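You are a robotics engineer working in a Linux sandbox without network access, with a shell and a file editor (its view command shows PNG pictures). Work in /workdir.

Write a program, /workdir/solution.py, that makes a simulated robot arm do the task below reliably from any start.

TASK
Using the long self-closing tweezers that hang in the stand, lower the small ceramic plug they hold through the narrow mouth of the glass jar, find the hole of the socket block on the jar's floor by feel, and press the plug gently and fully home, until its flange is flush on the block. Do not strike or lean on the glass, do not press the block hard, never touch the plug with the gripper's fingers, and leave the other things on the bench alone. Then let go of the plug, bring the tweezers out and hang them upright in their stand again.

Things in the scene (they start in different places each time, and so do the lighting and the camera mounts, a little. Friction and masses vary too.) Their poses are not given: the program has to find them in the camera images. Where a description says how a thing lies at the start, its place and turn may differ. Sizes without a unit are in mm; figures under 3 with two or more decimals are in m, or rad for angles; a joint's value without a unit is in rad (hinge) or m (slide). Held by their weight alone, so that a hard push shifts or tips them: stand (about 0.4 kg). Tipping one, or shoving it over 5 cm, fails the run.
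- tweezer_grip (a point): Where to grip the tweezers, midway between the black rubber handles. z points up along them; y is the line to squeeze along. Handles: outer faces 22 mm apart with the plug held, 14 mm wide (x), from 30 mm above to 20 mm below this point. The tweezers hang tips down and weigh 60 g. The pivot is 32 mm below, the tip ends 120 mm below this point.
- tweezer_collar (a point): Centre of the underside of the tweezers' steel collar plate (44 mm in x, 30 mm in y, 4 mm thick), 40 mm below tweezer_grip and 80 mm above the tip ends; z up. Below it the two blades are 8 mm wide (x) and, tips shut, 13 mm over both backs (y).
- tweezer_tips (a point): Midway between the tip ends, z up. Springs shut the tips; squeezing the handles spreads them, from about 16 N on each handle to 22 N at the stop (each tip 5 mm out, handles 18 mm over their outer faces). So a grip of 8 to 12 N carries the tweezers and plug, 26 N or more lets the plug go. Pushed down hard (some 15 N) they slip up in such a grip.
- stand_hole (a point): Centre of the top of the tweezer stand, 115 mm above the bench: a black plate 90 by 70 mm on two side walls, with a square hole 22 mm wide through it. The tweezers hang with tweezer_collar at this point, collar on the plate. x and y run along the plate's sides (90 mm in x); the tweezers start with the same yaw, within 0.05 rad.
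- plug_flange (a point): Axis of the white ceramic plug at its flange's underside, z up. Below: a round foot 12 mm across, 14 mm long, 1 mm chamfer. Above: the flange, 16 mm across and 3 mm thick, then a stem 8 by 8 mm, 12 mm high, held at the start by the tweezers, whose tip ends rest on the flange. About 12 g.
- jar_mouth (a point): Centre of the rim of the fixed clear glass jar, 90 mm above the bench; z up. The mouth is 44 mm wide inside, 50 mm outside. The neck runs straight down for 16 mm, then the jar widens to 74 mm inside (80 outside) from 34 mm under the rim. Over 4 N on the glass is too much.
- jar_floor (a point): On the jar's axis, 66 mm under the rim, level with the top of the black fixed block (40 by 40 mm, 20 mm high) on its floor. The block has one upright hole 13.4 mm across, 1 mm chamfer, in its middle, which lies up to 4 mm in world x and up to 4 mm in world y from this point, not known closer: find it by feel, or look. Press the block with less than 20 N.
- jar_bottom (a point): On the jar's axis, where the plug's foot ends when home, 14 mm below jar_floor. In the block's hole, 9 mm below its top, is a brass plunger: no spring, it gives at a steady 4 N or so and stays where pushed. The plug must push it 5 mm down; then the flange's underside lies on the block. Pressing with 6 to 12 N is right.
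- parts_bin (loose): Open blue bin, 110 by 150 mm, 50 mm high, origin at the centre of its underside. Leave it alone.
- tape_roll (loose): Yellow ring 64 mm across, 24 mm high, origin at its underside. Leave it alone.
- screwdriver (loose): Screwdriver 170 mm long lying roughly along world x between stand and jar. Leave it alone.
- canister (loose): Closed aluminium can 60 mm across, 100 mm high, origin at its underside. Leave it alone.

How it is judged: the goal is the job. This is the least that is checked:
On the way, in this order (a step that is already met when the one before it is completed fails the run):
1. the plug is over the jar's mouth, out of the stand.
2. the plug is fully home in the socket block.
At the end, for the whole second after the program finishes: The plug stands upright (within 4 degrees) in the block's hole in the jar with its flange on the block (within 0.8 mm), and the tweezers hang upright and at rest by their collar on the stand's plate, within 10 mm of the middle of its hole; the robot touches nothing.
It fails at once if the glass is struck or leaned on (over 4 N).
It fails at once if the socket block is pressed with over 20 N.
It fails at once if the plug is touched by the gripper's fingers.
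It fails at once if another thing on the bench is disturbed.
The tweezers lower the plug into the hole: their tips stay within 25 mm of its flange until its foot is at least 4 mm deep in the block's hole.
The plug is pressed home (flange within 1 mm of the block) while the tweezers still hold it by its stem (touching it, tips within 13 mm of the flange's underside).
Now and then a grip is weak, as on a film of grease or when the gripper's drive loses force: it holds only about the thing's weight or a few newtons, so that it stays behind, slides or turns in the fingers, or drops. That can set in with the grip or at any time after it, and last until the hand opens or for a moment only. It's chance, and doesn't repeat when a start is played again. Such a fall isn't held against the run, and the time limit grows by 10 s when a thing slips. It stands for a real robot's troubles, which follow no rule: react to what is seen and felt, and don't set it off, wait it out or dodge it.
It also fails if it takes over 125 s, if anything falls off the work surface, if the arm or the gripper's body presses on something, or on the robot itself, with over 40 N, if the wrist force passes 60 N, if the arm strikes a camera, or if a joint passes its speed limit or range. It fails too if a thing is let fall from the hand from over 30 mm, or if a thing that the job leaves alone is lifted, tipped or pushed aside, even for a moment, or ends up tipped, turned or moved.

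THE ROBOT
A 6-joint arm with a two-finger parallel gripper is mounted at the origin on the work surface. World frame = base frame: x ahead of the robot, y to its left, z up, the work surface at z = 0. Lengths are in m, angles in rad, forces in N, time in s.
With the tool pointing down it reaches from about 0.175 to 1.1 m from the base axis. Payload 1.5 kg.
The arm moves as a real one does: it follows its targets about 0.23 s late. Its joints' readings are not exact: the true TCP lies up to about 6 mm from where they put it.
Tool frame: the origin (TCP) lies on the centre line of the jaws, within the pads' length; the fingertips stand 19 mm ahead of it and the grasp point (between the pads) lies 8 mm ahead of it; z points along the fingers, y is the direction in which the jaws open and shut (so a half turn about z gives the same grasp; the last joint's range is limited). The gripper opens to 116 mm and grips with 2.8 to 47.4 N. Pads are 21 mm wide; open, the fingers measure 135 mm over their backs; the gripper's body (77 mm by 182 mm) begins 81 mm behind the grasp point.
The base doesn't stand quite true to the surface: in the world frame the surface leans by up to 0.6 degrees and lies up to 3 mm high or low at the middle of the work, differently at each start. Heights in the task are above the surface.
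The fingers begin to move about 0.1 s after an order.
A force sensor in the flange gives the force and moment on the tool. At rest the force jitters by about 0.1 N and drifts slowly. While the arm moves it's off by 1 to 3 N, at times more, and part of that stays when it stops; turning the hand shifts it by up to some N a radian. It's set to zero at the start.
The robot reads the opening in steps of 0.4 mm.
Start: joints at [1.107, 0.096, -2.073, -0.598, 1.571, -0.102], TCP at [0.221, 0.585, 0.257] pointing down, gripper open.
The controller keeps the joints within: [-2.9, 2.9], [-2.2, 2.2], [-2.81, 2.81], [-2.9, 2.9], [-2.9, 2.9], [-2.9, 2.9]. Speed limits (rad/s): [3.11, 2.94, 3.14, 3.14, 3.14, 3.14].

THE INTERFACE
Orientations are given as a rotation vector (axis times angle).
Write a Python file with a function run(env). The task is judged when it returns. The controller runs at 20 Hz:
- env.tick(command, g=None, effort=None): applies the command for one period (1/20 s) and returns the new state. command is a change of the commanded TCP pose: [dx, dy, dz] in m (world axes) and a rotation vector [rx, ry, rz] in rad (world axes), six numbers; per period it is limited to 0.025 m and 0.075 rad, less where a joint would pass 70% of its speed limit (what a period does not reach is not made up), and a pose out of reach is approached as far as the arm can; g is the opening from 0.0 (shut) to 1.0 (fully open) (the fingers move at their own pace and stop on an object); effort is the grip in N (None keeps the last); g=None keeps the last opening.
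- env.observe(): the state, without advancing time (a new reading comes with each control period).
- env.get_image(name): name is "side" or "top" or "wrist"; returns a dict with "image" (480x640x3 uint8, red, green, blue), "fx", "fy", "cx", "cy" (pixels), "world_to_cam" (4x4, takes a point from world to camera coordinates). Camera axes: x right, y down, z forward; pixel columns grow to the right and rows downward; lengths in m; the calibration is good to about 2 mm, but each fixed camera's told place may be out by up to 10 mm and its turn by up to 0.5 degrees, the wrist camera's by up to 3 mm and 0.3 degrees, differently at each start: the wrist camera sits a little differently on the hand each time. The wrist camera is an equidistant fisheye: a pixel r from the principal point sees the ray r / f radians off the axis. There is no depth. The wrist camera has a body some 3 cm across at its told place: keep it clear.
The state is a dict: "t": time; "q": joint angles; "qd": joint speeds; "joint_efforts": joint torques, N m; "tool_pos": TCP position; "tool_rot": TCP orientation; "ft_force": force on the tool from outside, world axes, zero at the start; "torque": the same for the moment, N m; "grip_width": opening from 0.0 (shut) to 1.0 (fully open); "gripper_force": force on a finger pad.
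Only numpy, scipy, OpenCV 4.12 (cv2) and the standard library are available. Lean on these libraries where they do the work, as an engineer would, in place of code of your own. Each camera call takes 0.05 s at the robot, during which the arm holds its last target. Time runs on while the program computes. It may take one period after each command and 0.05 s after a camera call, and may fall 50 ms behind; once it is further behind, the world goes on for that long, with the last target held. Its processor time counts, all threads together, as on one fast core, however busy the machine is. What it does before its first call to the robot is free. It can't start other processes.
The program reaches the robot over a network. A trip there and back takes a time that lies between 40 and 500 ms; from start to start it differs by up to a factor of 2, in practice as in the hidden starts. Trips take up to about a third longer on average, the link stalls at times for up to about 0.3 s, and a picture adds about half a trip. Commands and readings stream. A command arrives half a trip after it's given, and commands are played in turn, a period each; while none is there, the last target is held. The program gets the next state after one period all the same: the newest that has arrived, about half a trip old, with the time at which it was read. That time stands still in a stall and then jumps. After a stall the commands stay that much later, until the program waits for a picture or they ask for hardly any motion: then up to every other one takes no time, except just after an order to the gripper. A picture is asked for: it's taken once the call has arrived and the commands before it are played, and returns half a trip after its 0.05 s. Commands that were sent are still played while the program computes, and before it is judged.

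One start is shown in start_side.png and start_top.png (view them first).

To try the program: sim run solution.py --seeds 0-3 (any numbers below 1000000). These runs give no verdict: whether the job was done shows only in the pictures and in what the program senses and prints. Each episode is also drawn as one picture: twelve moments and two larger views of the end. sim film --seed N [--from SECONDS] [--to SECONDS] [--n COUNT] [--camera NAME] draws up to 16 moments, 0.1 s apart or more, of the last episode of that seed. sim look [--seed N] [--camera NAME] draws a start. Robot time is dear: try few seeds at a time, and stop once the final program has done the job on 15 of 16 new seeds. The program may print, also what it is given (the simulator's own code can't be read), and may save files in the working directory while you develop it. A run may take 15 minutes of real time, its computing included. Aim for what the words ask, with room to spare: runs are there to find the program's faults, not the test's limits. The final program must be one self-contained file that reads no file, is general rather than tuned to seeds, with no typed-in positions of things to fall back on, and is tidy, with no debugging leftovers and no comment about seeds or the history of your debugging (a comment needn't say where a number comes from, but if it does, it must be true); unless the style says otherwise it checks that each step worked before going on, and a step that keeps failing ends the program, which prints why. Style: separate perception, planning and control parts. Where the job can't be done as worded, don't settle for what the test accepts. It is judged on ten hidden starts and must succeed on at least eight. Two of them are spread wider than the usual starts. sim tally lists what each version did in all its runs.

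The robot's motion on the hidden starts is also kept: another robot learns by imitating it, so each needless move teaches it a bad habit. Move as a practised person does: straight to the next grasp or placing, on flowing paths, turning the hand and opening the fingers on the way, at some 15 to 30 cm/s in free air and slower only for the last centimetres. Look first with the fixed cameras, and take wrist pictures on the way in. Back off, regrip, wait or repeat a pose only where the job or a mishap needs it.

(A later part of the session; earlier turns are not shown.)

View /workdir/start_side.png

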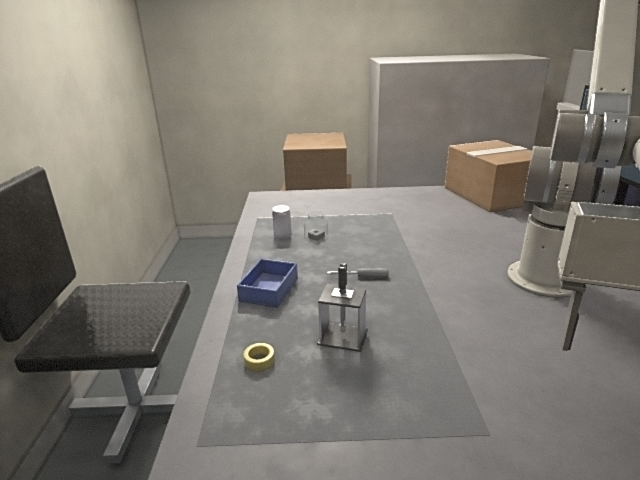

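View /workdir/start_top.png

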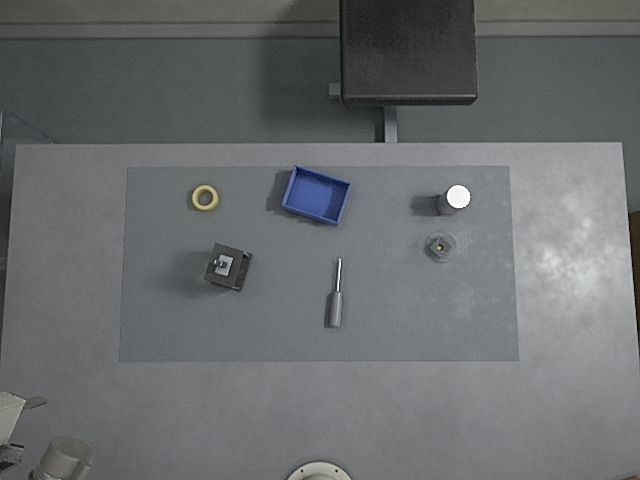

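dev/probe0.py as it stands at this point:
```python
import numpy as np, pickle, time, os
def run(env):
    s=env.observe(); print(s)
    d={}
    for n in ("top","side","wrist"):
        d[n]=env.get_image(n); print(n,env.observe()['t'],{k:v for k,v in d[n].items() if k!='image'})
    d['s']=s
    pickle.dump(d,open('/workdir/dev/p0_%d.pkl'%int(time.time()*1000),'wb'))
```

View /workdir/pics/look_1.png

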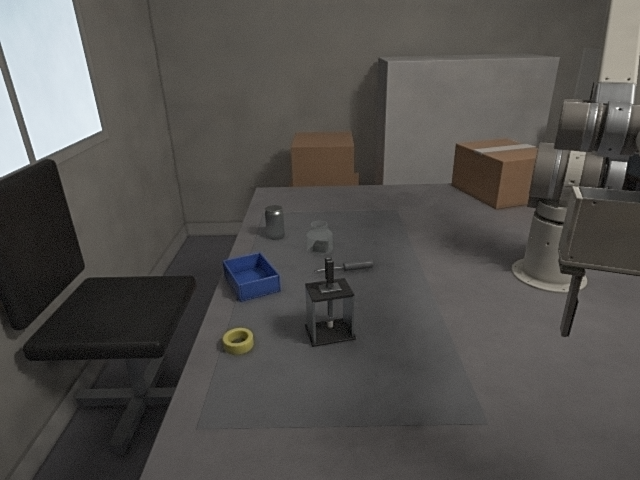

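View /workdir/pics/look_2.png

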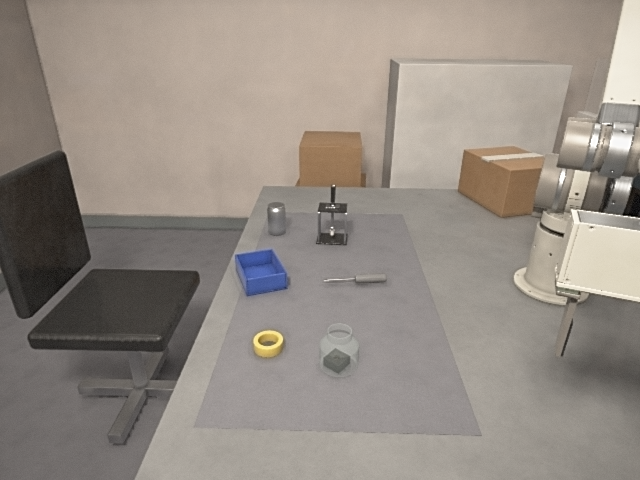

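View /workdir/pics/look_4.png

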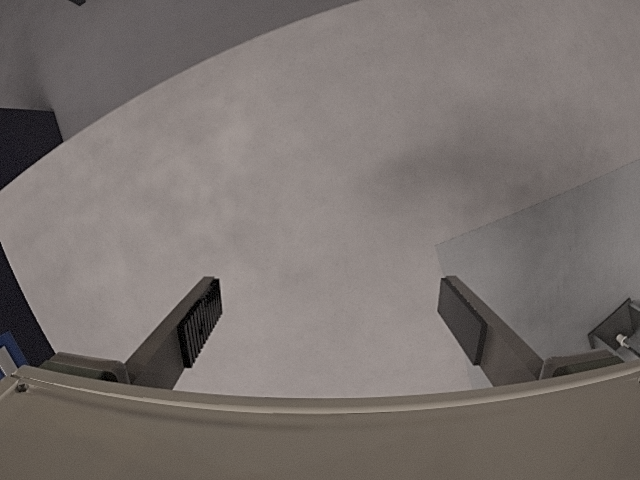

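```bash
cd /workdir; rm dev/p0_*; sed -i 's/; print(s)//; s/; print(n.*//' dev/probe0.py; for i in $(seq 0 11); do sim run dev/probe0.py --seeds $i >/dev/null; mv dev/p0_*.pkl dev/s$i.pkl; done
cat > dev/a.py <<'E'
import pickle,numpy as np,cv2
from scipy.spatial.transform import Rotation as R
np.set_printoptions(precision=4,suppress=True)
ims=[]
for i in range(12):
    d=pickle.load(open(f'dev/s{i}.pkl','rb')); s=d['s']
    T=np.eye(4);T[:3,:3]=R.from_rotvec(s['tool_rot']).as_matrix();T[:3,3]=s['tool_pos']
    C=np.linalg.inv(T)@np.linalg.inv(d['wrist']['world_to_cam'])
    if i<2: print(T,C)
    print(C[:3,3],C[:3,2],d['wrist']['fx'],np.linalg.inv(d['top']['world_to_cam'])[:3,3],np.linalg.inv(d['side']['world_to_cam'])[:3,3])
    ims.append(d['top']['image'][130:380,80:560,::-1])
cv2.imwrite('dev/o.png',np.vstack([np.hstack(ims[i*3:i*3+3]) for i in range(4)]))
E
python3 dev/a.py
```

View /workdir/dev/o.png

```text
[[ 0.3539  0.9353 -0.0007  0.2211]
 [ 0.9353 -0.3539 -0.0014  0.5841]
 [-0.0015 -0.0002 -1.      0.2567]
 [ 0.      0.      0.      1.    ]] [[-0.0007 -0.9691 -0.2467  0.0727]
 [ 1.     -0.0006 -0.0004 -0.0065]
 [ 0.0002 -0.2467  0.9691 -0.1617]
 [ 0.      0.      0.      1.    ]]
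[ 0.0727 -0.0065 -0.1617] [-0.2467 -0.0004  0.9691] 371.64829954431775 [ 0.4603 -0.0072  1.2479] [0.6066 1.033  0.6022]
[[ 0.354   0.9353 -0.0007  0.221 ]
 [ 0.9353 -0.354  -0.0014  0.5841]
 [-0.0016 -0.0002 -1.      0.2567]
 [ 0.      0.      0.      1.    ]] [[-0.0007 -0.9691 -0.2466  0.0727]
 [ 1.     -0.0006 -0.0003 -0.0065]
 [ 0.0002 -0.2466  0.9691 -0.1617]
 [ 0.      0.      0.      1.    ]]
[ 0.0727 -0.0065 -0.1617] [-0.2466 -0.0003  0.9691] 371.64829954431775 [0.4481 0.0125 1.2643] [0.6112 1.0505 0.608 ]
[ 0.0727 -0.0065 -0.1617] [-0.2466 -0.0004  0.9691] 371.64829954431775 [0.4504 0.018  1.2721] [0.6025 1.0522 0.6379]
[ 0.0727 -0.0065 -0.1617] [-0.2466 -0.0003  0.9691] 371.64829954431775 [0.4525 0.0067 1.2691] [0.5801 1.0623 0.5969]
[ 0.0727 -0.0065 -0.1617] [-0.2466 -0.0003  0.9691] 371.64829954431775 [0.447  0.0004 1.2687] [0.6253 1.0228 0.6245]
[ 0.0727 -0.0065 -0.1617] [-0.2467 -0.0003  0.9691] 371.64829954431775 [0.4499 0.0116 1.2528] [0.5872 1.0412 0.6245]
[ 0.0727 -0.0065 -0.1617] [-0.2466 -0.0004  0.9691] 371.64829954431775 [ 0.4841 -0.0048  1.2622] [0.6094 1.0395 0.6145]
[ 0.0727 -0.0065 -0.1617] [-0.2466 -0.0003  0.9691] 371.64829954431775 [ 0.4276 -0.0099  1.2486] [0.5842 1.0292 0.6263]
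[ 0.0727 -0.0065 -0.1617] [-0.2466 -0.0003  0.9691] 371.64829954431775 [0.476  0.0181 1.2625] [0.6222 1.0363 0.6341]
[ 0.0727 -0.0065 -0.1617] [-0.2466 -0.0004  0.9691] 371.64829954431775 [0.4612 0.0166 1.27  ] [0.623  1.0563 0.6106]
[ 0.0727 -0.0065 -0.1617] [-0.2466 -0.0003  0.9691] 371.64829954431775 [ 0.4855 -0.0064  1.2765] [0.6276 1.0562 0.6409]
[ 0.0727 -0.0065 -0.1617] [-0.2466 -0.0003  0.9691] 371.64829954431775 [0.4396 0.0065 1.272 ] [0.6122 1.0359 0.6347]
```

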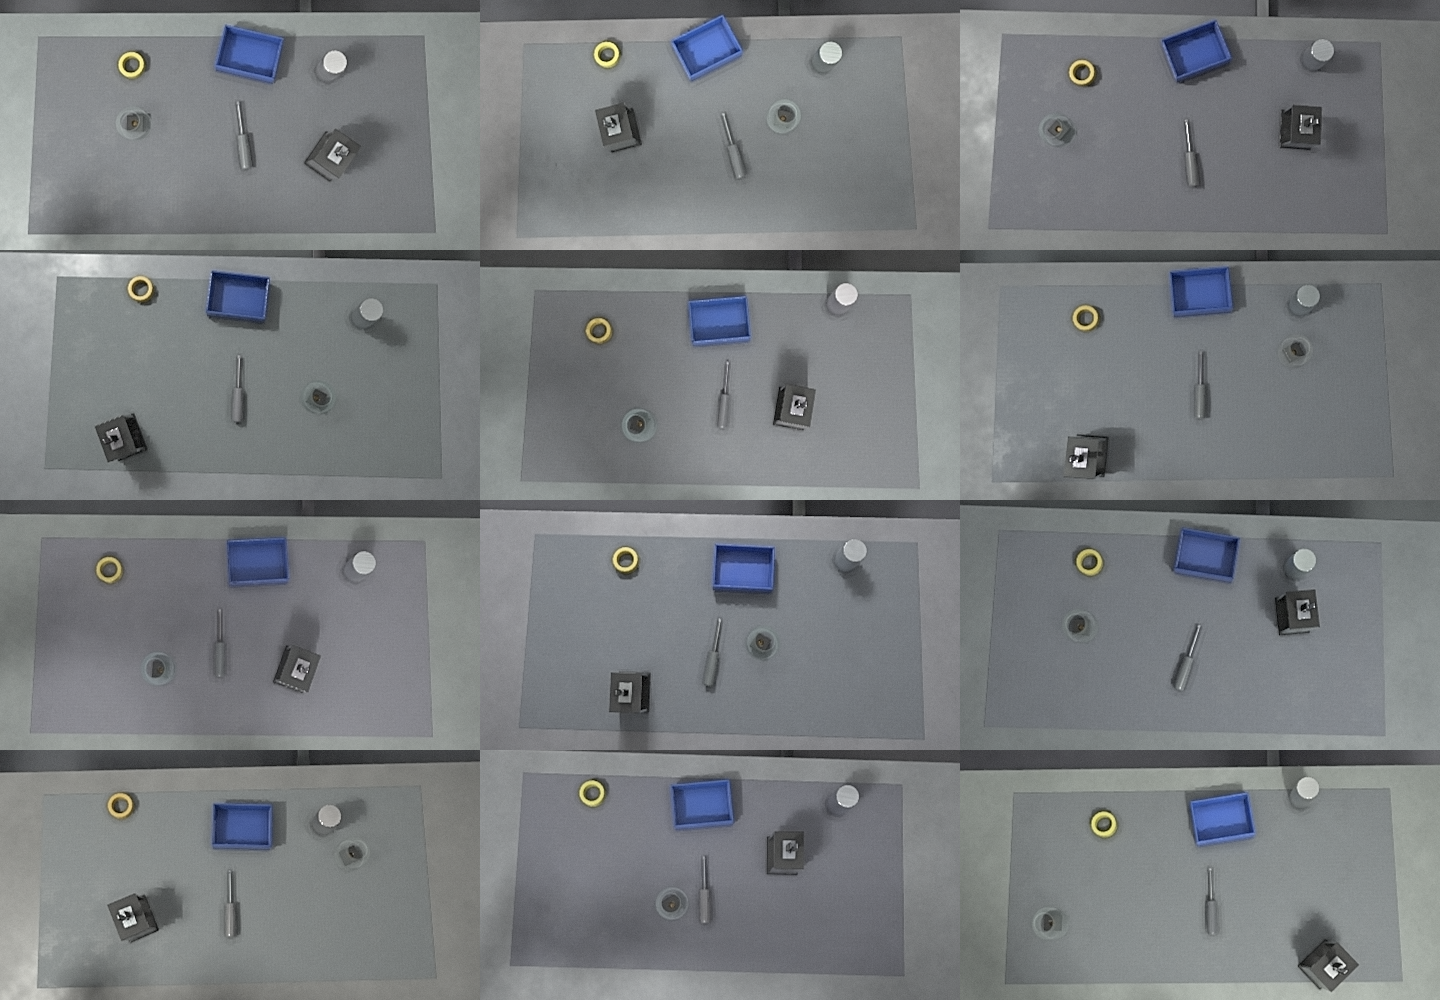

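```bash
cd /workdir; cat > dev/a.py <<'E'
import pickle,numpy as np,cv2
st=[(335,155),(615,128),(1301,127),(120,437),(795,405),(1086,455),(298,668),(628,692),(1298,610),(133,917),(786,850),(1330,965)]
jr=[(133,123),(785,116),(1057,130),(319,397),(638,425),(1296,350),(158,668),(762,643),(1079,625),(353,853),(671,903),(1048,922)]
A=[];B=[]
for i in range(12):
    d=pickle.load(open(f'dev/s{i}.pkl','rb'));im=d['top']['image'][...,::-1]
    for L,p,r in((A,st[i],40),(B,jr[i],30)):
        u=p[0]%480+80;v=p[1]%250+130
        L.append(cv2.resize(im[v-r:v+r,u-r:u+r],(240,240),interpolation=cv2.INTER_CUBIC))
L=A+B
cv2.imwrite('dev/o.png',np.vstack([np.hstack(L[i*6:i*6+6]) for i in range(4)]))
E
python3 dev/a.py
```

View /workdir/dev/o.png

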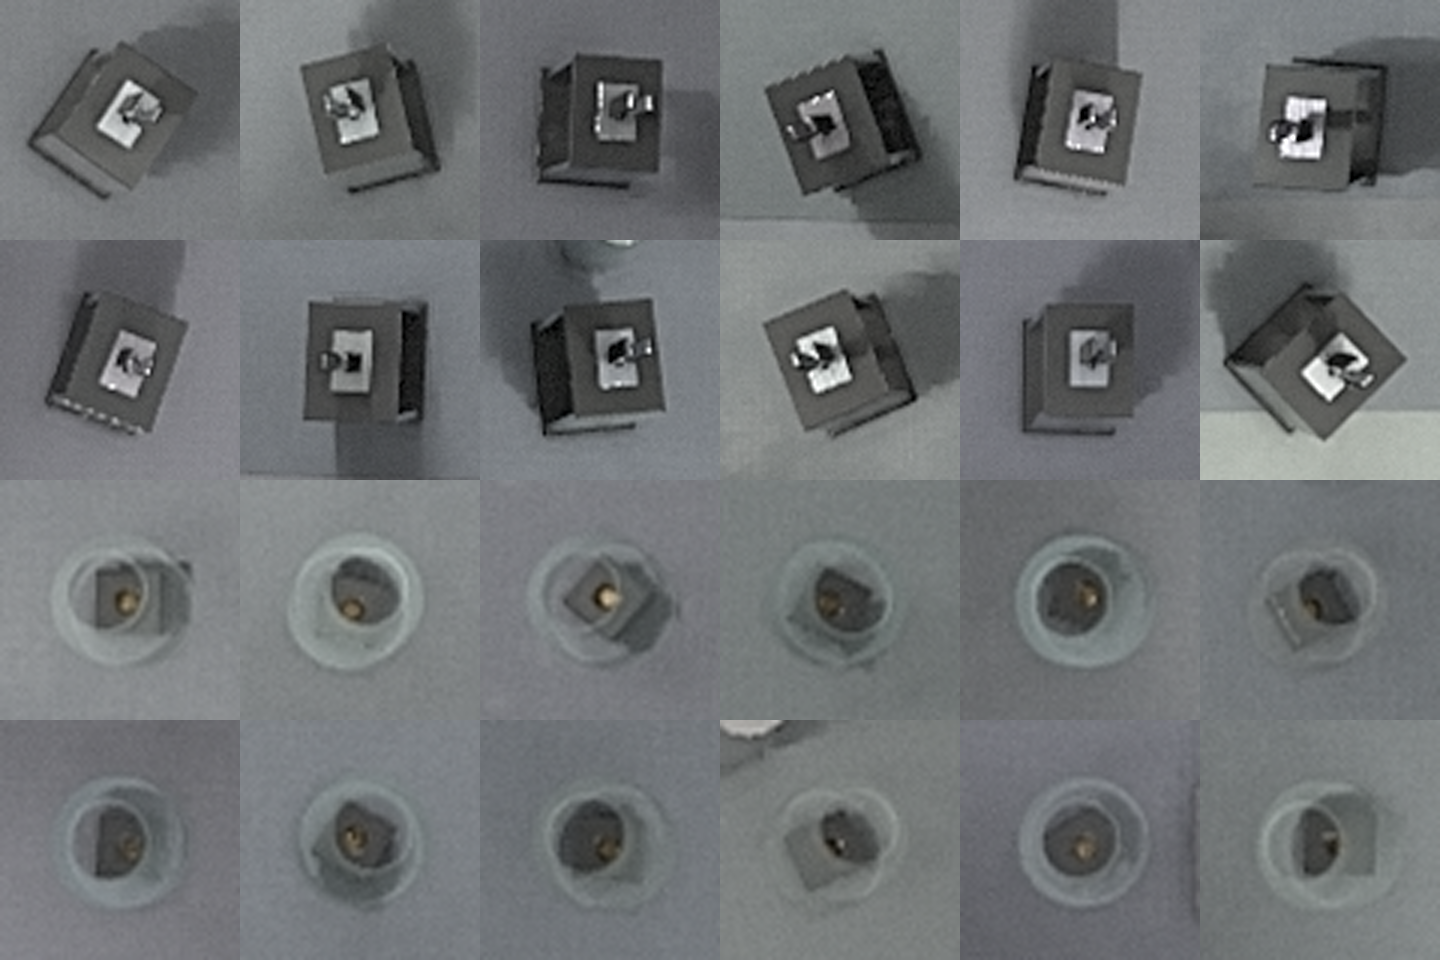

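```bash
cd /workdir; mkdir -p dev/look; for i in $(seq 100 159); do p=$(sim look --seed $i --camera top | awk '{print $2}'); mv $p dev/look/t$i.png; done
cat > dev/top.py <<'E'
import numpy as np, cv2
from scipy.spatial.transform import Rotation as Rot
class View:
    def __init__(s,shot,fisheye=False):
        s.rgb=shot['image']; s.f=np.array([shot['fx'],shot['fy']]); s.c=np.array([shot['cx'],shot['cy']])
        s.T=np.array(shot['world_to_cam']); s.fisheye=fisheye
    def project(s,P):
        p=P@s.T[:3,:3].T+s.T[:3,3]
        if s.fisheye:
            r=np.hypot(p[...,0],p[...,1])+1e-12
            k=np.arctan2(r,p[...,2])/r
        else: k=1/p[...,2]
        return p[...,:2]*k[...,None]*s.f+s.c
    def plan(s,lo,hi,z,step):
        x,y=np.meshgrid(np.arange(lo[0],hi[0],step),np.arange(lo[1],hi[1],step))
        P=np.dstack([x,y,np.full_like(x,z)])
        uv=s.project(P).astype(np.float32)
        return cv2.remap(s.rgb,uv,None,cv2.INTER_LINEAR,borderMode=cv2.BORDER_REPLICATE).astype(np.float32),P
LO,HI=(0.25,-0.55),(0.9,0.55)
def find_stand(v):
    step=0.0025
    im,P=v.plan(LO,HI,0.115,step)
    g=np.log(im.max(2)+10)
    a=np.arange(-22,23)*step; x,y=np.meshgrid(a,a)
    best=[]
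    for yaw in np.radians(np.arange(-90,90,6)):
        u=abs(x*np.cos(yaw)+y*np.sin(yaw)); w=abs(-x*np.sin(yaw)+y*np.cos(yaw))
        box=lambda a,b:np.clip(0.5-np.maximum(u-a,w-b)/step,0,1)
        t=0.7-0.7*box(.045,.035)+1.0*box(.022,.015)-0.6*box(.008,.010)
        r=cv2.matchTemplate(g,t.astype(np.float32),cv2.TM_CCOEFF_NORMED)
        _,m,_,(j,i)=cv2.minMaxLoc(r)
        best.append((m,yaw,P[i+22,j+22]))
    return max(best,key=lambda b:b[0])
def find_jar(v,stand):
    step=0.002
    im,P=v.plan(LO,HI,0.02,step)
    L=np.log(im+10); g=L.mean(2)
    blur=lambda a,s:cv2.GaussianBlur(a,(0,0),s/step)
    warm=L[...,0]-L[...,2]
    sm=blur(g,.006); core=blur(g,.009); wm=blur(warm,.005)
    ring=[];wring=[]
    for a in np.arange(12)*np.pi/6:
        sh=lambda im,r:np.roll(im,(round(r*np.sin(a)/step),round(r*np.cos(a)/step)),(0,1))
        ring.append(sh(sm,.04)); wring.append(sh(wm,.018))
    dark=np.sort(ring,0)[1]-core
    brass=blur(warm,.003)-np.max(wring,0)
    sc=np.sqrt(np.clip(dark,0,.3)*np.clip(cv2.dilate(brass,np.ones((5,5))),0,.2))
    sc[np.linalg.norm(P[...,:2]-stand[:2],axis=2)<.1]=0
    sc[np.abs(blur(warm,.02)-np.median(warm))>.15]=0
    sc=blur(sc,.004)
    out=[]
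    for k in range(2):
        _,m,_,(j,i)=cv2.minMaxLoc(sc); out.append((m,P[i,j],dark[i,j],brass[i,j])); cv2.circle(sc,(j,i),20,0,-1)
    return out
if __name__=='__main__':
    import pickle,glob,time
    d0=pickle.load(open('dev/s3.pkl','rb'))['top']
    shots=[pickle.load(open(f'dev/s{i}.pkl','rb'))['top'] for i in range(12)]+[dict(d0,image=cv2.imread(f)[...,::-1].copy()) for f in sorted(glob.glob('dev/look/t*.png'))]
    T=[]
    for n,s in enumerate(shots):
        v=View(s);t=time.process_time();m,yaw,p=find_stand(v);j=find_jar(v,p)
        print(n,'%.2f %4.0f'%(m,np.degrees(yaw)),p.round(3),'| %.3f %.3f'%(j[0][0],j[1][0]),j[0][1].round(3),'%.2f %.2f'%j[0][2:],'%.2f'%(time.process_time()-t))
        im=s['image'][...,::-1].copy()
        c=np.array([[1,1,0],[1,-1,0],[-1,-1,0],[-1,1,0]])*[.045,.035,0]
        cv2.polylines(im,[v.project(Rot.from_rotvec([0,0,yaw]).apply(c)+p).round().astype(np.int32)],True,(0,0,255))
        for q in (p,j[0][1]):
            u,w=v.project(q).round().astype(int); T.append(cv2.getRectSubPix(im,(90,90),(float(u),float(w))))
    cv2.imwrite('dev/o.png',np.vstack([np.hstack(T[i*16:i*16+16]) for i in range(len(T)//16)]))
E
python3 dev/top.py
```

View /workdir/dev/o.png

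```text
0 0.49  -90 [ 0.38  -0.408  0.115] | 0.208 0.028 [0.612 0.242 0.02 ] 0.24 0.24 0.23
1 0.43    0 [0.745 0.432 0.115] | 0.232 0.014 [ 0.61  -0.162  0.02 ] 0.35 0.24 0.19
2 0.50    0 [ 0.603 -0.27   0.115] | 0.121 0.014 [0.586 0.334 0.02 ] 0.12 0.10 0.19
3 0.47    0 [ 0.388 -0.428  0.115] | 0.238 0.050 [ 0.524 -0.192  0.02 ] 0.48 0.24 0.18
4 0.47  -90 [ 0.75  -0.408  0.115] | 0.240 0.049 [0.474 0.202 0.02 ] 0.43 0.24 0.17
5 0.42    0 [0.778 0.05  0.115] | 0.231 0.033 [ 0.644 -0.256  0.02 ] 0.44 0.20 0.17
6 0.50    0 [ 0.388 -0.428  0.115] | 0.212 0.012 [0.486 0.176 0.02 ] 0.35 0.16 0.17
7 0.50  -90 [0.37  0.407 0.115] | 0.232 0.055 [ 0.554 -0.098  0.02 ] 0.34 0.24 0.18
8 0.43   -6 [ 0.753 -0.073  0.115] | 0.237 0.020 [0.586 0.268 0.02 ] 0.51 0.24 0.18
9 0.46    0 [ 0.393 -0.418  0.115] | 0.186 0.026 [ 0.656 -0.298  0.02 ] 0.42 0.13 0.18
10 0.55    0 [ 0.633 -0.183  0.115] | 0.232 0.036 [0.496 0.096 0.02 ] 0.33 0.21 0.18
11 0.52    0 [0.375 0.417 0.115] | 0.169 0.023 [0.474 0.378 0.02 ] 0.37 0.09 0.18
12 0.62  -24 [ 0.503 -0.085  0.115] | 0.184 0.016 [0.572 0.36  0.02 ] 0.21 0.17 0.18
13 0.49  -12 [0.483 0.272 0.115] | 0.181 0.019 [ 0.602 -0.326  0.02 ] 0.20 0.24 0.18
14 0.47  -90 [ 0.378 -0.39   0.115] | 0.218 0.018 [0.43 0.16 0.02] 0.39 0.17 0.17
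15 0.51   18 [0.58  0.317 0.115] | 0.239 0.010 [ 0.44  -0.338  0.02 ] 0.40 0.27 0.18
16 0.45    0 [ 0.383 -0.403  0.115] | 0.241 0.031 [0.478 0.236 0.02 ] 0.62 0.29 0.18
17 0.49  -12 [ 0.485 -0.16   0.115] | 0.184 0.017 [0.526 0.278 0.02 ] 0.21 0.18 0.18
18 0.46    6 [ 0.758 -0.405  0.115] | 0.238 0.031 [ 0.512 -0.198  0.02 ] 0.44 0.25 0.18
19 0.48  -90 [ 0.768 -0.373  0.115] | 0.238 0.035 [0.452 0.142 0.02 ] 0.48 0.21 0.19
20 0.47  -12 [ 0.453 -0.278  0.115] | 0.210 0.024 [0.354 0.186 0.02 ] 0.26 0.21 0.18
21 0.48  -12 [0.423 0.29  0.115] | 0.241 0.023 [ 0.464 -0.14   0.02 ] 0.42 0.25 0.18
22 0.54   30 [0.418 0.322 0.115] | 0.117 0.018 [ 0.668 -0.196  0.02 ] 0.11 0.13 0.18
23 0.47  -90 [ 0.755 -0.378  0.115] | 0.237 0.027 [0.504 0.276 0.02 ] 0.54 0.24 0.18
24 0.50  -90 [0.368 0.427 0.115] | 0.146 0.032 [0.59  0.366 0.02 ] 0.19 0.15 0.18
25 0.47    0 [ 0.743 -0.42   0.115] | 0.233 0.018 [0.416 0.258 0.02 ] 0.37 0.20 0.18
26 0.45  -90 [0.368 0.427 0.115] | 0.236 0.020 [ 0.456 -0.24   0.02 ] 0.48 0.24 0.17
27 0.50  -90 [0.358 0.425 0.115] | 0.221 0.022 [ 0.594 -0.304  0.02 ] 0.28 0.23 0.18
28 0.50  -84 [0.345 0.427 0.115] | 0.230 0.029 [0.532 0.184 0.02 ] 0.30 0.20 0.18
29 0.48  -90 [ 0.358 -0.415  0.115] | 0.221 0.043 [0.62  0.106 0.02 ] 0.29 0.22 0.20
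30 0.48    0 [ 0.41  -0.443  0.115] | 0.238 0.041 [ 0.494 -0.098  0.02 ] 0.48 0.24 0.19
31 0.46   66 [ 0.793 -0.07   0.115] | 0.230 0.028 [0.502 0.158 0.02 ] 0.51 0.19 0.19
32 0.50    0 [0.353 0.437 0.115] | 0.235 0.032 [0.56 0.27 0.02] 0.42 0.23 0.18
33 0.53   18 [ 0.473 -0.233  0.115] | 0.145 0.015 [0.496 0.364 0.02 ] 0.26 0.10 0.18
34 0.50   -6 [ 0.568 -0.378  0.115] | 0.099 0.020 [0.676 0.194 0.02 ] 0.10 0.06 0.18
35 0.50  -90 [0.353 0.425 0.115] | 0.239 0.015 [ 0.49  -0.204  0.02 ] 0.40 0.27 0.17
36 0.59   24 [0.578 0.362 0.115] | 0.223 0.023 [ 0.656 -0.13   0.02 ] 0.28 0.25 0.17
37 0.67  -24 [ 0.545 -0.128  0.115] | 0.167 0.019 [0.456 0.212 0.02 ] 0.18 0.18 0.18
38 0.49  -90 [0.365 0.417 0.115] | 0.215 0.028 [0.542 0.216 0.02 ] 0.27 0.22 0.17
39 0.52  -90 [0.343 0.435 0.115] | 0.200 0.024 [0.49  0.282 0.02 ] 0.23 0.21 0.17
40 0.54    0 [0.38  0.437 0.115] | 0.238 0.030 [ 0.632 -0.172  0.02 ] 0.31 0.27 0.18
41 0.69    0 [0.65  0.162 0.115] | 0.229 0.010 [ 0.61  -0.324  0.02 ] 0.33 0.23 0.18
42 0.46    0 [0.715 0.442 0.115] | 0.237 0.013 [ 0.398 -0.304  0.02 ] 0.46 0.23 0.18
43 0.51    0 [0.383 0.417 0.115] | 0.215 0.048 [0.48 0.3  0.02] 0.37 0.17 0.15
44 0.45    0 [ 0.373 -0.433  0.115] | 0.238 0.026 [ 0.418 -0.14   0.02 ] 0.42 0.25 0.15
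45 0.62  -18 [ 0.513 -0.29   0.115] | 0.194 0.012 [0.548 0.148 0.02 ] 0.28 0.15 0.15
46 0.59   12 [0.385 0.317 0.115] | 0.147 0.032 [ 0.47  -0.156  0.02 ] 0.17 0.13 0.18
47 0.62   36 [ 0.428 -0.22   0.115] | 0.163 0.005 [0.582 0.256 0.02 ] 0.18 0.15 0.18
48 0.46    0 [ 0.773 -0.403  0.115] | 0.220 0.010 [0.518 0.354 0.02 ] 0.33 0.19 0.18
49 0.44   24 [ 0.523 -0.228  0.115] | 0.214 0.017 [0.64  0.214 0.02 ] 0.28 0.26 0.16
50 0.64   36 [ 0.523 -0.203  0.115] | 0.133 0.013 [0.594 0.278 0.02 ] 0.15 0.11 0.19
51 0.62  -36 [ 0.585 -0.273  0.115] | 0.211 0.018 [0.514 0.224 0.02 ] 0.27 0.18 0.19
52 0.57  -24 [ 0.658 -0.213  0.115] | 0.222 0.009 [0.546 0.228 0.02 ] 0.30 0.23 0.16
53 0.43    0 [ 0.368 -0.448  0.115] | 0.238 0.025 [ 0.484 -0.268  0.02 ] 0.53 0.24 0.19
54 0.43    0 [ 0.393 -0.428  0.115] | 0.234 0.020 [ 0.476 -0.224  0.02 ] 0.39 0.20 0.18
55 0.46  -18 [0.755 0.127 0.115] | 0.227 0.021 [0.528 0.162 0.02 ] 0.41 0.19 0.19
56 0.62  -48 [0.435 0.075 0.115] | 0.217 0.013 [ 0.506 -0.192  0.02 ] 0.34 0.17 0.18
57 0.47    0 [0.705 0.44  0.115] | 0.235 0.013 [0.57  0.198 0.02 ] 0.32 0.26 0.19
58 0.59   18 [ 0.513 -0.11   0.115] | 0.181 0.014 [0.438 0.174 0.02 ] 0.25 0.16 0.18
59 0.69   18 [0.598 0.135 0.115] | 0.135 0.017 [ 0.636 -0.256  0.02 ] 0.15 0.13 0.18
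60 0.47  -90 [ 0.363 -0.415  0.115] | 0.177 0.033 [ 0.616 -0.284  0.02 ] 0.19 0.17 0.19
61 0.41  -90 [ 0.678 -0.023  0.115] | 0.240 0.023 [0.408 0.18  0.02 ] 0.54 0.27 0.20
62 0.47  -90 [ 0.755 -0.403  0.115] | 0.233 0.030 [0.484 0.37  0.02 ] 0.36 0.24 0.18
63 0.50  -90 [0.363 0.422 0.115] | 0.180 0.016 [ 0.576 -0.226  0.02 ] 0.37 0.12 0.18
64 0.48    0 [0.73  0.435 0.115] | 0.228 0.024 [ 0.48 -0.28  0.02] 0.30 0.23 0.16
65 0.50  -90 [0.355 0.427 0.115] | 0.212 0.016 [0.606 0.234 0.02 ] 0.40 0.16 0.17
66 0.50  -18 [ 0.605 -0.293  0.115] | 0.236 0.024 [0.642 0.17  0.02 ] 0.45 0.23 0.19
67 0.51  -90 [ 0.345 -0.393  0.115] | 0.230 0.012 [0.552 0.414 0.02 ] 0.31 0.24 0.21
68 0.60  -54 [0.528 0.197 0.115] | 0.070 0.022 [ 0.486 -0.362  0.02 ] 0.07 0.07 0.18
69 0.47    0 [ 0.375 -0.395  0.115] | 0.234 0.018 [ 0.564 -0.114  0.02 ] 0.46 0.22 0.21
70 0.49    0 [ 0.738 -0.405  0.115] | 0.222 0.022 [ 0.488 -0.23   0.02 ] 0.34 0.19 0.13
71 0.57  -36 [0.51  0.092 0.115] | 0.235 0.013 [ 0.524 -0.128  0.02 ] 0.39 0.23 0.14
```

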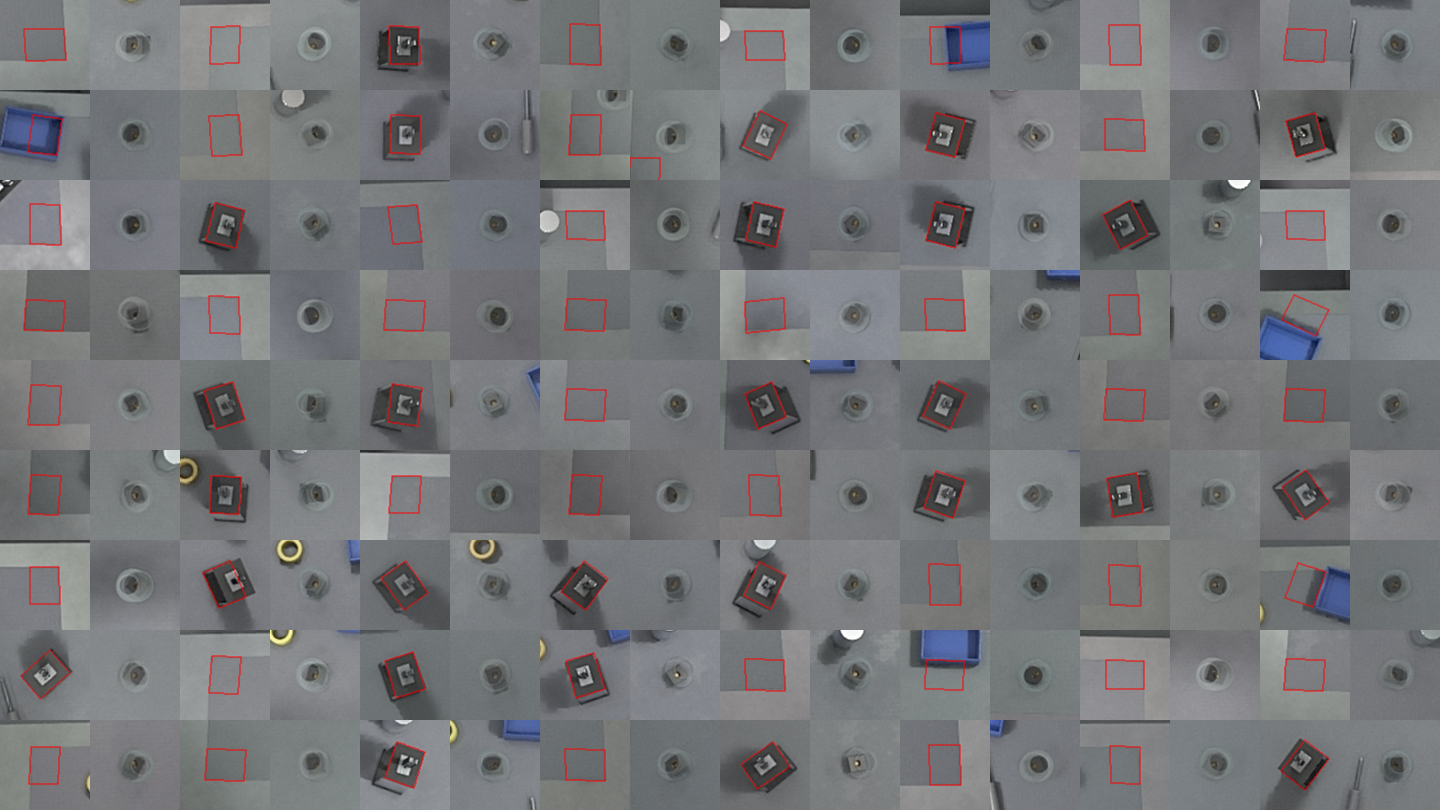

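```bash
cd /workdir; python3 - <<'E'
s=open('dev/top.py').read()
a=s.index("        t=0.7-0.7");b=s.index("        _,m,_,(j,i)=cv2.minMaxLoc(r)")
s=s[:a]+'''        mean=lambda m:m/m.sum()
        collar=mean(box(.022,.015)-box(.012,.010)); inner=mean(box(.029,.022)-box(.022,.015))
        rim=mean(box(.045,.035)-box(.039,.029)); outer=mean(box(.051,.041)-box(.045,.035))
        corr=lambda t:np.clip(cv2.matchTemplate(g,t.astype(np.float32),cv2.TM_CCORR),0,None)
        r=np.sqrt(corr(collar-inner)*corr(outer-rim))
'''+s[b:]
s=s.replace("    return max(best,key=lambda b:b[0])","    b=max(best,key=lambda b:b[0]);print('%.2f'%max([0]+[c[0] for c in best if np.linalg.norm(c[2]-b[2])>.05]),end=' ')\n    return b")
open('dev/top.py','w').write(s)
E
python3 dev/top.py | cut -c1-50 | paste - -
```

View /workdir/dev/o.png

```text
0.16 0 0.16   42 [0.753 0.227 0.115] | 0.208 0.028	0.13 1 0.25   12 [0.588 0.252 0.115] | 0.232 0.010
0.17 2 0.40   -6 [ 0.6   -0.27   0.115] | 0.121 0.	0.23 3 0.27  -66 [0.403 0.267 0.115] | 0.238 0.036
0.00 4 0.24   78 [ 0.513 -0.168  0.115] | 0.240 0.	0.14 5 0.22    6 [0.398 0.255 0.115] | 0.231 0.033
0.00 6 0.22  -18 [ 0.495 -0.165  0.115] | 0.212 0.	0.16 7 0.32    0 [0.423 0.192 0.115] | 0.232 0.022
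0.00 8 0.40    6 [ 0.633 -0.27   0.115] | 0.237 0.	0.13 9 0.32   18 [0.51  0.255 0.115] | 0.186 0.008
0.14 10 0.27    0 [ 0.63  -0.185  0.115] | 0.232 0	0.00 11 0.39  -48 [ 0.365 -0.303  0.115] | 0.187 0
0.13 12 0.17  -12 [ 0.505 -0.083  0.115] | 0.184 0	0.14 13 0.32  -12 [0.483 0.275 0.115] | 0.181 0.01
0.16 14 0.17  -90 [0.738 0.06  0.115] | 0.218 0.01	0.00 15 0.45   18 [0.58  0.317 0.115] | 0.239 0.01
0.00 16 0.39  -42 [ 0.478 -0.3    0.115] | 0.241 0	0.19 17 0.28  -18 [ 0.485 -0.163  0.115] | 0.184 0
0.12 18 0.21  -78 [0.558 0.21  0.115] | 0.238 0.03	0.00 19 0.40   12 [ 0.488 -0.293  0.115] | 0.238 0
0.15 20 0.38  -12 [ 0.453 -0.278  0.115] | 0.210 0	0.00 21 0.37  -12 [0.423 0.292 0.115] | 0.241 0.02
0.15 22 0.35   30 [0.418 0.322 0.115] | 0.117 0.01	0.00 23 0.28   84 [ 0.53  -0.31   0.115] | 0.237 0
0.16 24 0.31   -6 [ 0.578 -0.21   0.115] | 0.146 0	0.14 25 0.32  -12 [ 0.43  -0.37   0.115] | 0.233 0
0.22 26 0.30   18 [0.428 0.135 0.115] | 0.236 0.01	0.17 27 0.28   12 [0.438 0.232 0.115] | 0.221 0.01
0.14 28 0.21   24 [ 0.443 -0.245  0.115] | 0.230 0	0.20 29 0.24  -18 [ 0.503 -0.188  0.115] | 0.221 0
0.14 30 0.29  -12 [0.598 0.185 0.115] | 0.238 0.01	0.00 31 0.33  -30 [ 0.55  -0.193  0.115] | 0.230 0
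0.00 32 0.29  -12 [ 0.518 -0.343  0.115] | 0.235 0	0.15 33 0.28   18 [ 0.475 -0.233  0.115] | 0.145 0
0.12 34 0.27  -12 [ 0.565 -0.378  0.115] | 0.099 0	0.18 35 0.22  -18 [0.488 0.18  0.115] | 0.239 0.01
0.14 36 0.31   24 [0.578 0.362 0.115] | 0.223 0.02	0.00 37 0.30  -18 [ 0.545 -0.128  0.115] | 0.167 0
0.14 38 0.27   12 [ 0.403 -0.175  0.115] | 0.215 0	0.12 39 0.27   48 [ 0.568 -0.255  0.115] | 0.200 0
0.12 40 0.38  -12 [0.385 0.285 0.115] | 0.238 0.00	0.00 41 0.38   -6 [0.65  0.162 0.115] | 0.229 0.01
0.16 42 0.22   84 [0.42  0.335 0.115] | 0.237 0.01	0.14 43 0.23   12 [ 0.495 -0.145  0.115] | 0.215 0
0.14 44 0.16  -12 [0.535 0.242 0.115] | 0.238 0.02	0.00 45 0.39  -18 [ 0.51  -0.29   0.115] | 0.194 0
0.14 46 0.37   12 [0.385 0.317 0.115] | 0.147 0.03	0.14 47 0.33   36 [ 0.428 -0.22   0.115] | 0.163 0
0.17 48 0.24  -18 [ 0.398 -0.205  0.115] | 0.220 0	0.14 49 0.30   24 [ 0.533 -0.25   0.115] | 0.214 0
0.15 50 0.26   36 [ 0.523 -0.203  0.115] | 0.133 0	0.15 51 0.37  -36 [ 0.583 -0.273  0.115] | 0.211 0
0.17 52 0.29  -24 [ 0.655 -0.213  0.115] | 0.222 0	0.16 53 0.28  -24 [0.525 0.355 0.115] | 0.238 0.02
0.16 54 0.21  -78 [0.425 0.342 0.115] | 0.234 0.02	0.14 55 0.22   36 [ 0.6   -0.128  0.115] | 0.227 0
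0.00 56 0.21  -48 [0.433 0.075 0.115] | 0.217 0.01	0.14 57 0.19  -36 [ 0.425 -0.278  0.115] | 0.235 0
0.17 58 0.30   18 [ 0.513 -0.113  0.115] | 0.181 0	0.00 59 0.41   18 [0.595 0.135 0.115] | 0.135 0.01
0.15 60 0.24    0 [0.463 0.392 0.115] | 0.177 0.01	0.19 61 0.29   18 [ 0.408 -0.298  0.115] | 0.240 0
0.14 62 0.27    0 [ 0.42  -0.155  0.115] | 0.233 0	0.12 63 0.16   78 [0.538 0.33  0.115] | 0.180 0.01
0.14 64 0.22   18 [0.438 0.31  0.115] | 0.228 0.01	0.00 65 0.27   -6 [ 0.563 -0.268  0.115] | 0.212 0
0.13 66 0.41  -18 [ 0.605 -0.293  0.115] | 0.236 0	0.15 67 0.26   -6 [ 0.483 -0.113  0.115] | 0.230 0
0.00 68 0.28  -48 [0.528 0.197 0.115] | 0.070 0.02	0.16 69 0.22  -30 [0.443 0.257 0.115] | 0.234 0.01
0.13 70 0.18    6 [0.563 0.237 0.115] | 0.222 0.02	0.00 71 0.30  -36 [0.518 0.105 0.115] | 0.235 0.01
```

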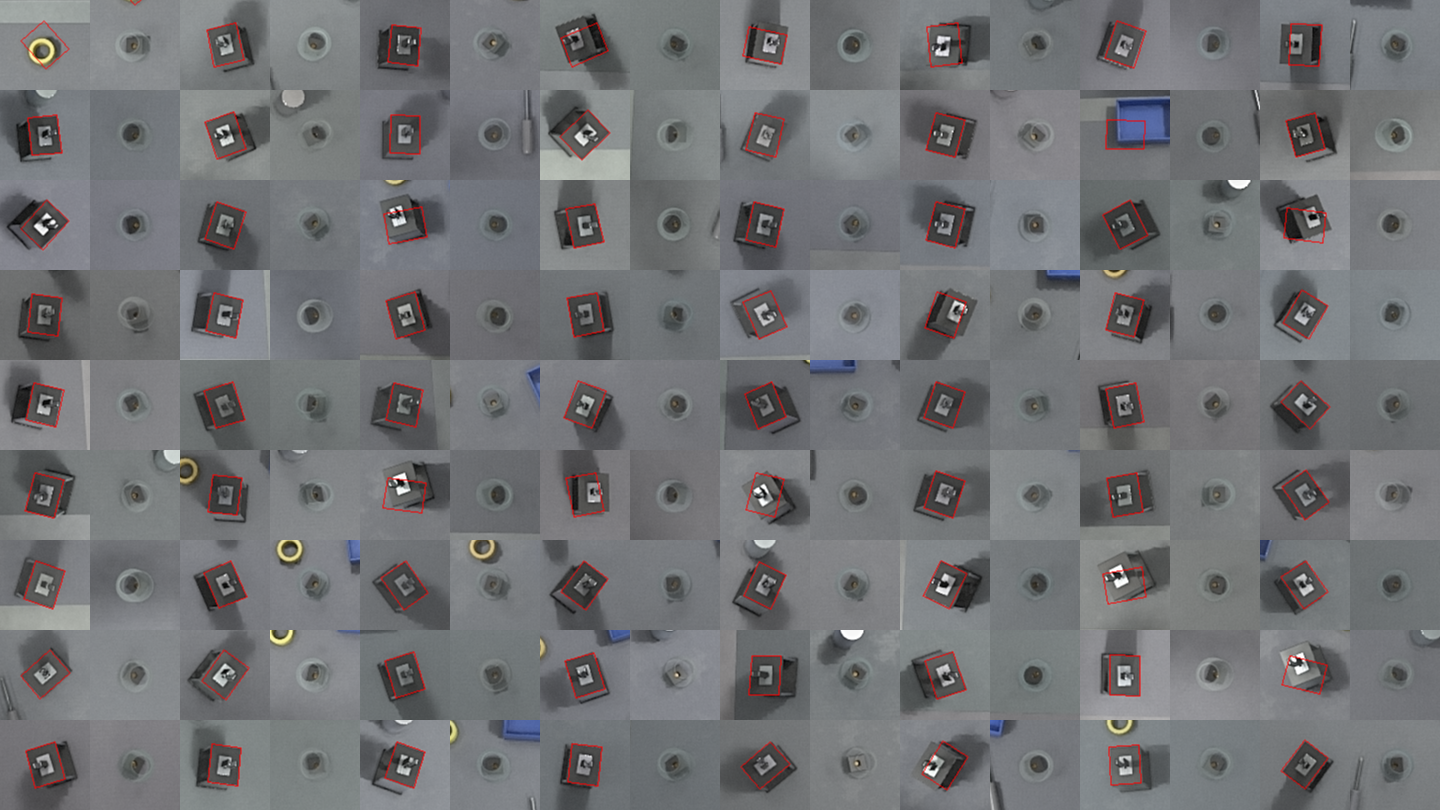

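```bash
cd /workdir; python3 - <<'E'
s=open('dev/top.py').read()
a=s.index("def find_stand");b=s.index("def find_jar")
s=s[:a]+'''def match(v,centre,reach,step,yaws):
    n=int((reach+.05)/step); a=np.arange(-n,n+1)*step; u,w=np.meshgrid(a,a); m=n-int(reach/step)
    g0=np.log(v.rgb.astype(np.float32).mean(2)+10)
    best=[]
    for yaw in yaws:
        P=centre+u[...,None]*[np.cos(yaw),np.sin(yaw),0]+w[...,None]*[-np.sin(yaw),np.cos(yaw),0]
        g=cv2.remap(g0,v.project(P).astype(np.float32),None,cv2.INTER_LINEAR,borderMode=cv2.BORDER_REPLICATE)
        gy,gx=np.gradient(cv2.GaussianBlur(g,(0,0),.8))
        gx,gy=np.tanh(gx/.08),np.tanh(gy/.08)
        sc=0
        for (hx,hy),signed in(((.045,.035),0),((.022,.015),1)):
            i,j=round(hx/step),round(hy/step)
            ex=cv2.blur(gx,(1,2*j-1)); ey=cv2.blur(gy,(2*i-1,1))
            for e in(np.roll(ex,i,1),-np.roll(ex,-i,1),np.roll(ey,j,0),-np.roll(ey,-j,0)):
                sc=sc+(e if signed else abs(e))/8
        _,s,_,(j,i)=cv2.minMaxLoc(sc[m:-m,m:-m]); best.append((s,yaw,P[i+m,j+m]))
    b=max(best,key=lambda b:b[0]);print('%.2f'%max([0]+[c[0] for c in best if abs(np.sin(c[1]-b[1]))>.4]),end=' ')
    return b
def find_stand(v):
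    step=0.0025
    im,P=v.plan(LO,HI,0.115,step)
    g=np.log(im.mean(2)+10)
    e=np.minimum(np.hypot(*np.gradient(g)),.25)
    col=cv2.GaussianBlur(np.abs(np.log((im[...,0]+10)/(im[...,2]+10))),(0,0),2)>.35
    e[cv2.dilate(col.astype(np.uint8),np.ones((9,9)))>0]=0
    e=cv2.GaussianBlur(e,(0,0),.025/step)
    _,m,_,(j,i)=cv2.minMaxLoc(e); cv2.circle(e,(j,i),40,0,-1); print('%.2f'%(e.max()/m),end=' ')
    return match(v,P[i,j],.035,.00125,np.radians(np.arange(-90,90,4)))
'''+s[b:]
open('dev/top.py','w').write(s)
E
python3 dev/top.py | awk '{print $1,$2,$3,$4,$5,$NF}' | paste - - - -
```

View /workdir/dev/o.png

```text
0.73 0.35 0 0.61 -34 0.26	0.58 0.42 1 0.80 14 0.21	0.65 0.42 2 0.88 -2 0.19	0.50 0.43 3 0.80 22 0.21
0.59 0.45 4 0.82 -10 0.20	0.53 0.40 5 0.67 -6 0.25	0.52 0.43 6 0.74 -22 0.21	0.74 0.49 7 0.81 2 0.20
0.63 0.54 8 0.93 6 0.21	0.58 0.46 9 0.84 22 0.23	0.67 0.35 10 0.71 2 0.22	0.60 0.44 11 0.87 -46 0.23
0.64 0.38 12 0.70 -22 0.23	0.74 0.44 13 0.77 -14 0.24	0.73 0.40 14 0.70 -18 0.23	0.56 0.51 15 0.88 18 0.24
0.61 0.58 16 0.86 -46 0.23	0.67 0.43 17 0.71 -14 0.24	0.64 0.47 18 0.76 18 0.24	0.65 0.49 19 0.89 10 0.24
0.69 0.40 20 0.77 -10 0.23	0.62 0.37 21 0.76 -10 0.21	0.78 0.40 22 0.82 30 0.22	0.59 0.40 23 0.75 18 0.22
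0.61 0.37 24 0.75 -6 0.22	0.63 0.49 25 0.84 -10 0.23	0.65 0.42 26 0.76 22 0.20	0.83 0.42 27 0.79 10 0.20
0.61 0.32 28 0.67 26 0.20	0.58 0.47 29 0.77 -22 0.20	0.63 0.52 30 0.84 -14 0.23	0.56 0.39 31 0.81 -34 0.22
0.56 0.43 32 0.86 -14 0.23	0.61 0.45 33 0.74 18 0.22	0.55 0.34 34 0.71 -10 0.23	0.59 0.37 35 0.73 -22 0.21
0.87 0.43 36 0.75 26 0.23	0.67 0.39 37 0.74 -22 0.20	0.73 0.43 38 0.81 10 0.22	0.60 0.51 39 0.87 46 0.22
0.66 0.37 40 0.78 -10 0.22	0.72 0.43 41 0.78 -2 0.22	0.71 0.36 42 0.73 18 0.22	0.64 0.41 43 0.78 2 0.22
0.64 0.44 44 0.76 34 0.21	0.61 0.40 45 0.83 -18 0.21	0.78 0.40 46 0.79 14 0.20	0.65 0.42 47 0.79 34 0.20
0.78 0.41 48 0.79 -18 0.19	0.69 0.47 49 0.81 22 0.21	0.65 0.40 50 0.73 38 0.19	0.57 0.39 51 0.82 -38 0.19
0.65 0.41 52 0.70 -26 0.21	0.60 0.37 53 0.71 -22 0.21	0.62 0.33 54 0.76 30 0.22	0.71 0.39 55 0.73 34 0.23
0.60 0.35 56 0.78 -46 0.21	0.56 0.40 57 0.72 -38 0.21	0.58 0.44 58 0.79 18 0.22	0.66 0.35 59 0.82 22 0.22
0.73 0.35 60 0.71 -2 0.20	0.64 0.44 61 0.82 22 0.21	0.59 0.45 62 0.85 2 0.21	0.71 0.40 63 0.78 22 0.21
0.72 0.40 64 0.82 18 0.22	0.56 0.49 65 0.84 -6 0.20	0.56 0.42 66 0.83 -18 0.21	0.71 0.37 67 0.76 -6 0.23
0.77 0.41 68 0.75 -50 0.21	0.69 0.37 69 0.72 -30 0.22	0.70 0.38 70 0.78 6 0.22	0.69 0.42 71 0.88 -34 0.22
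```

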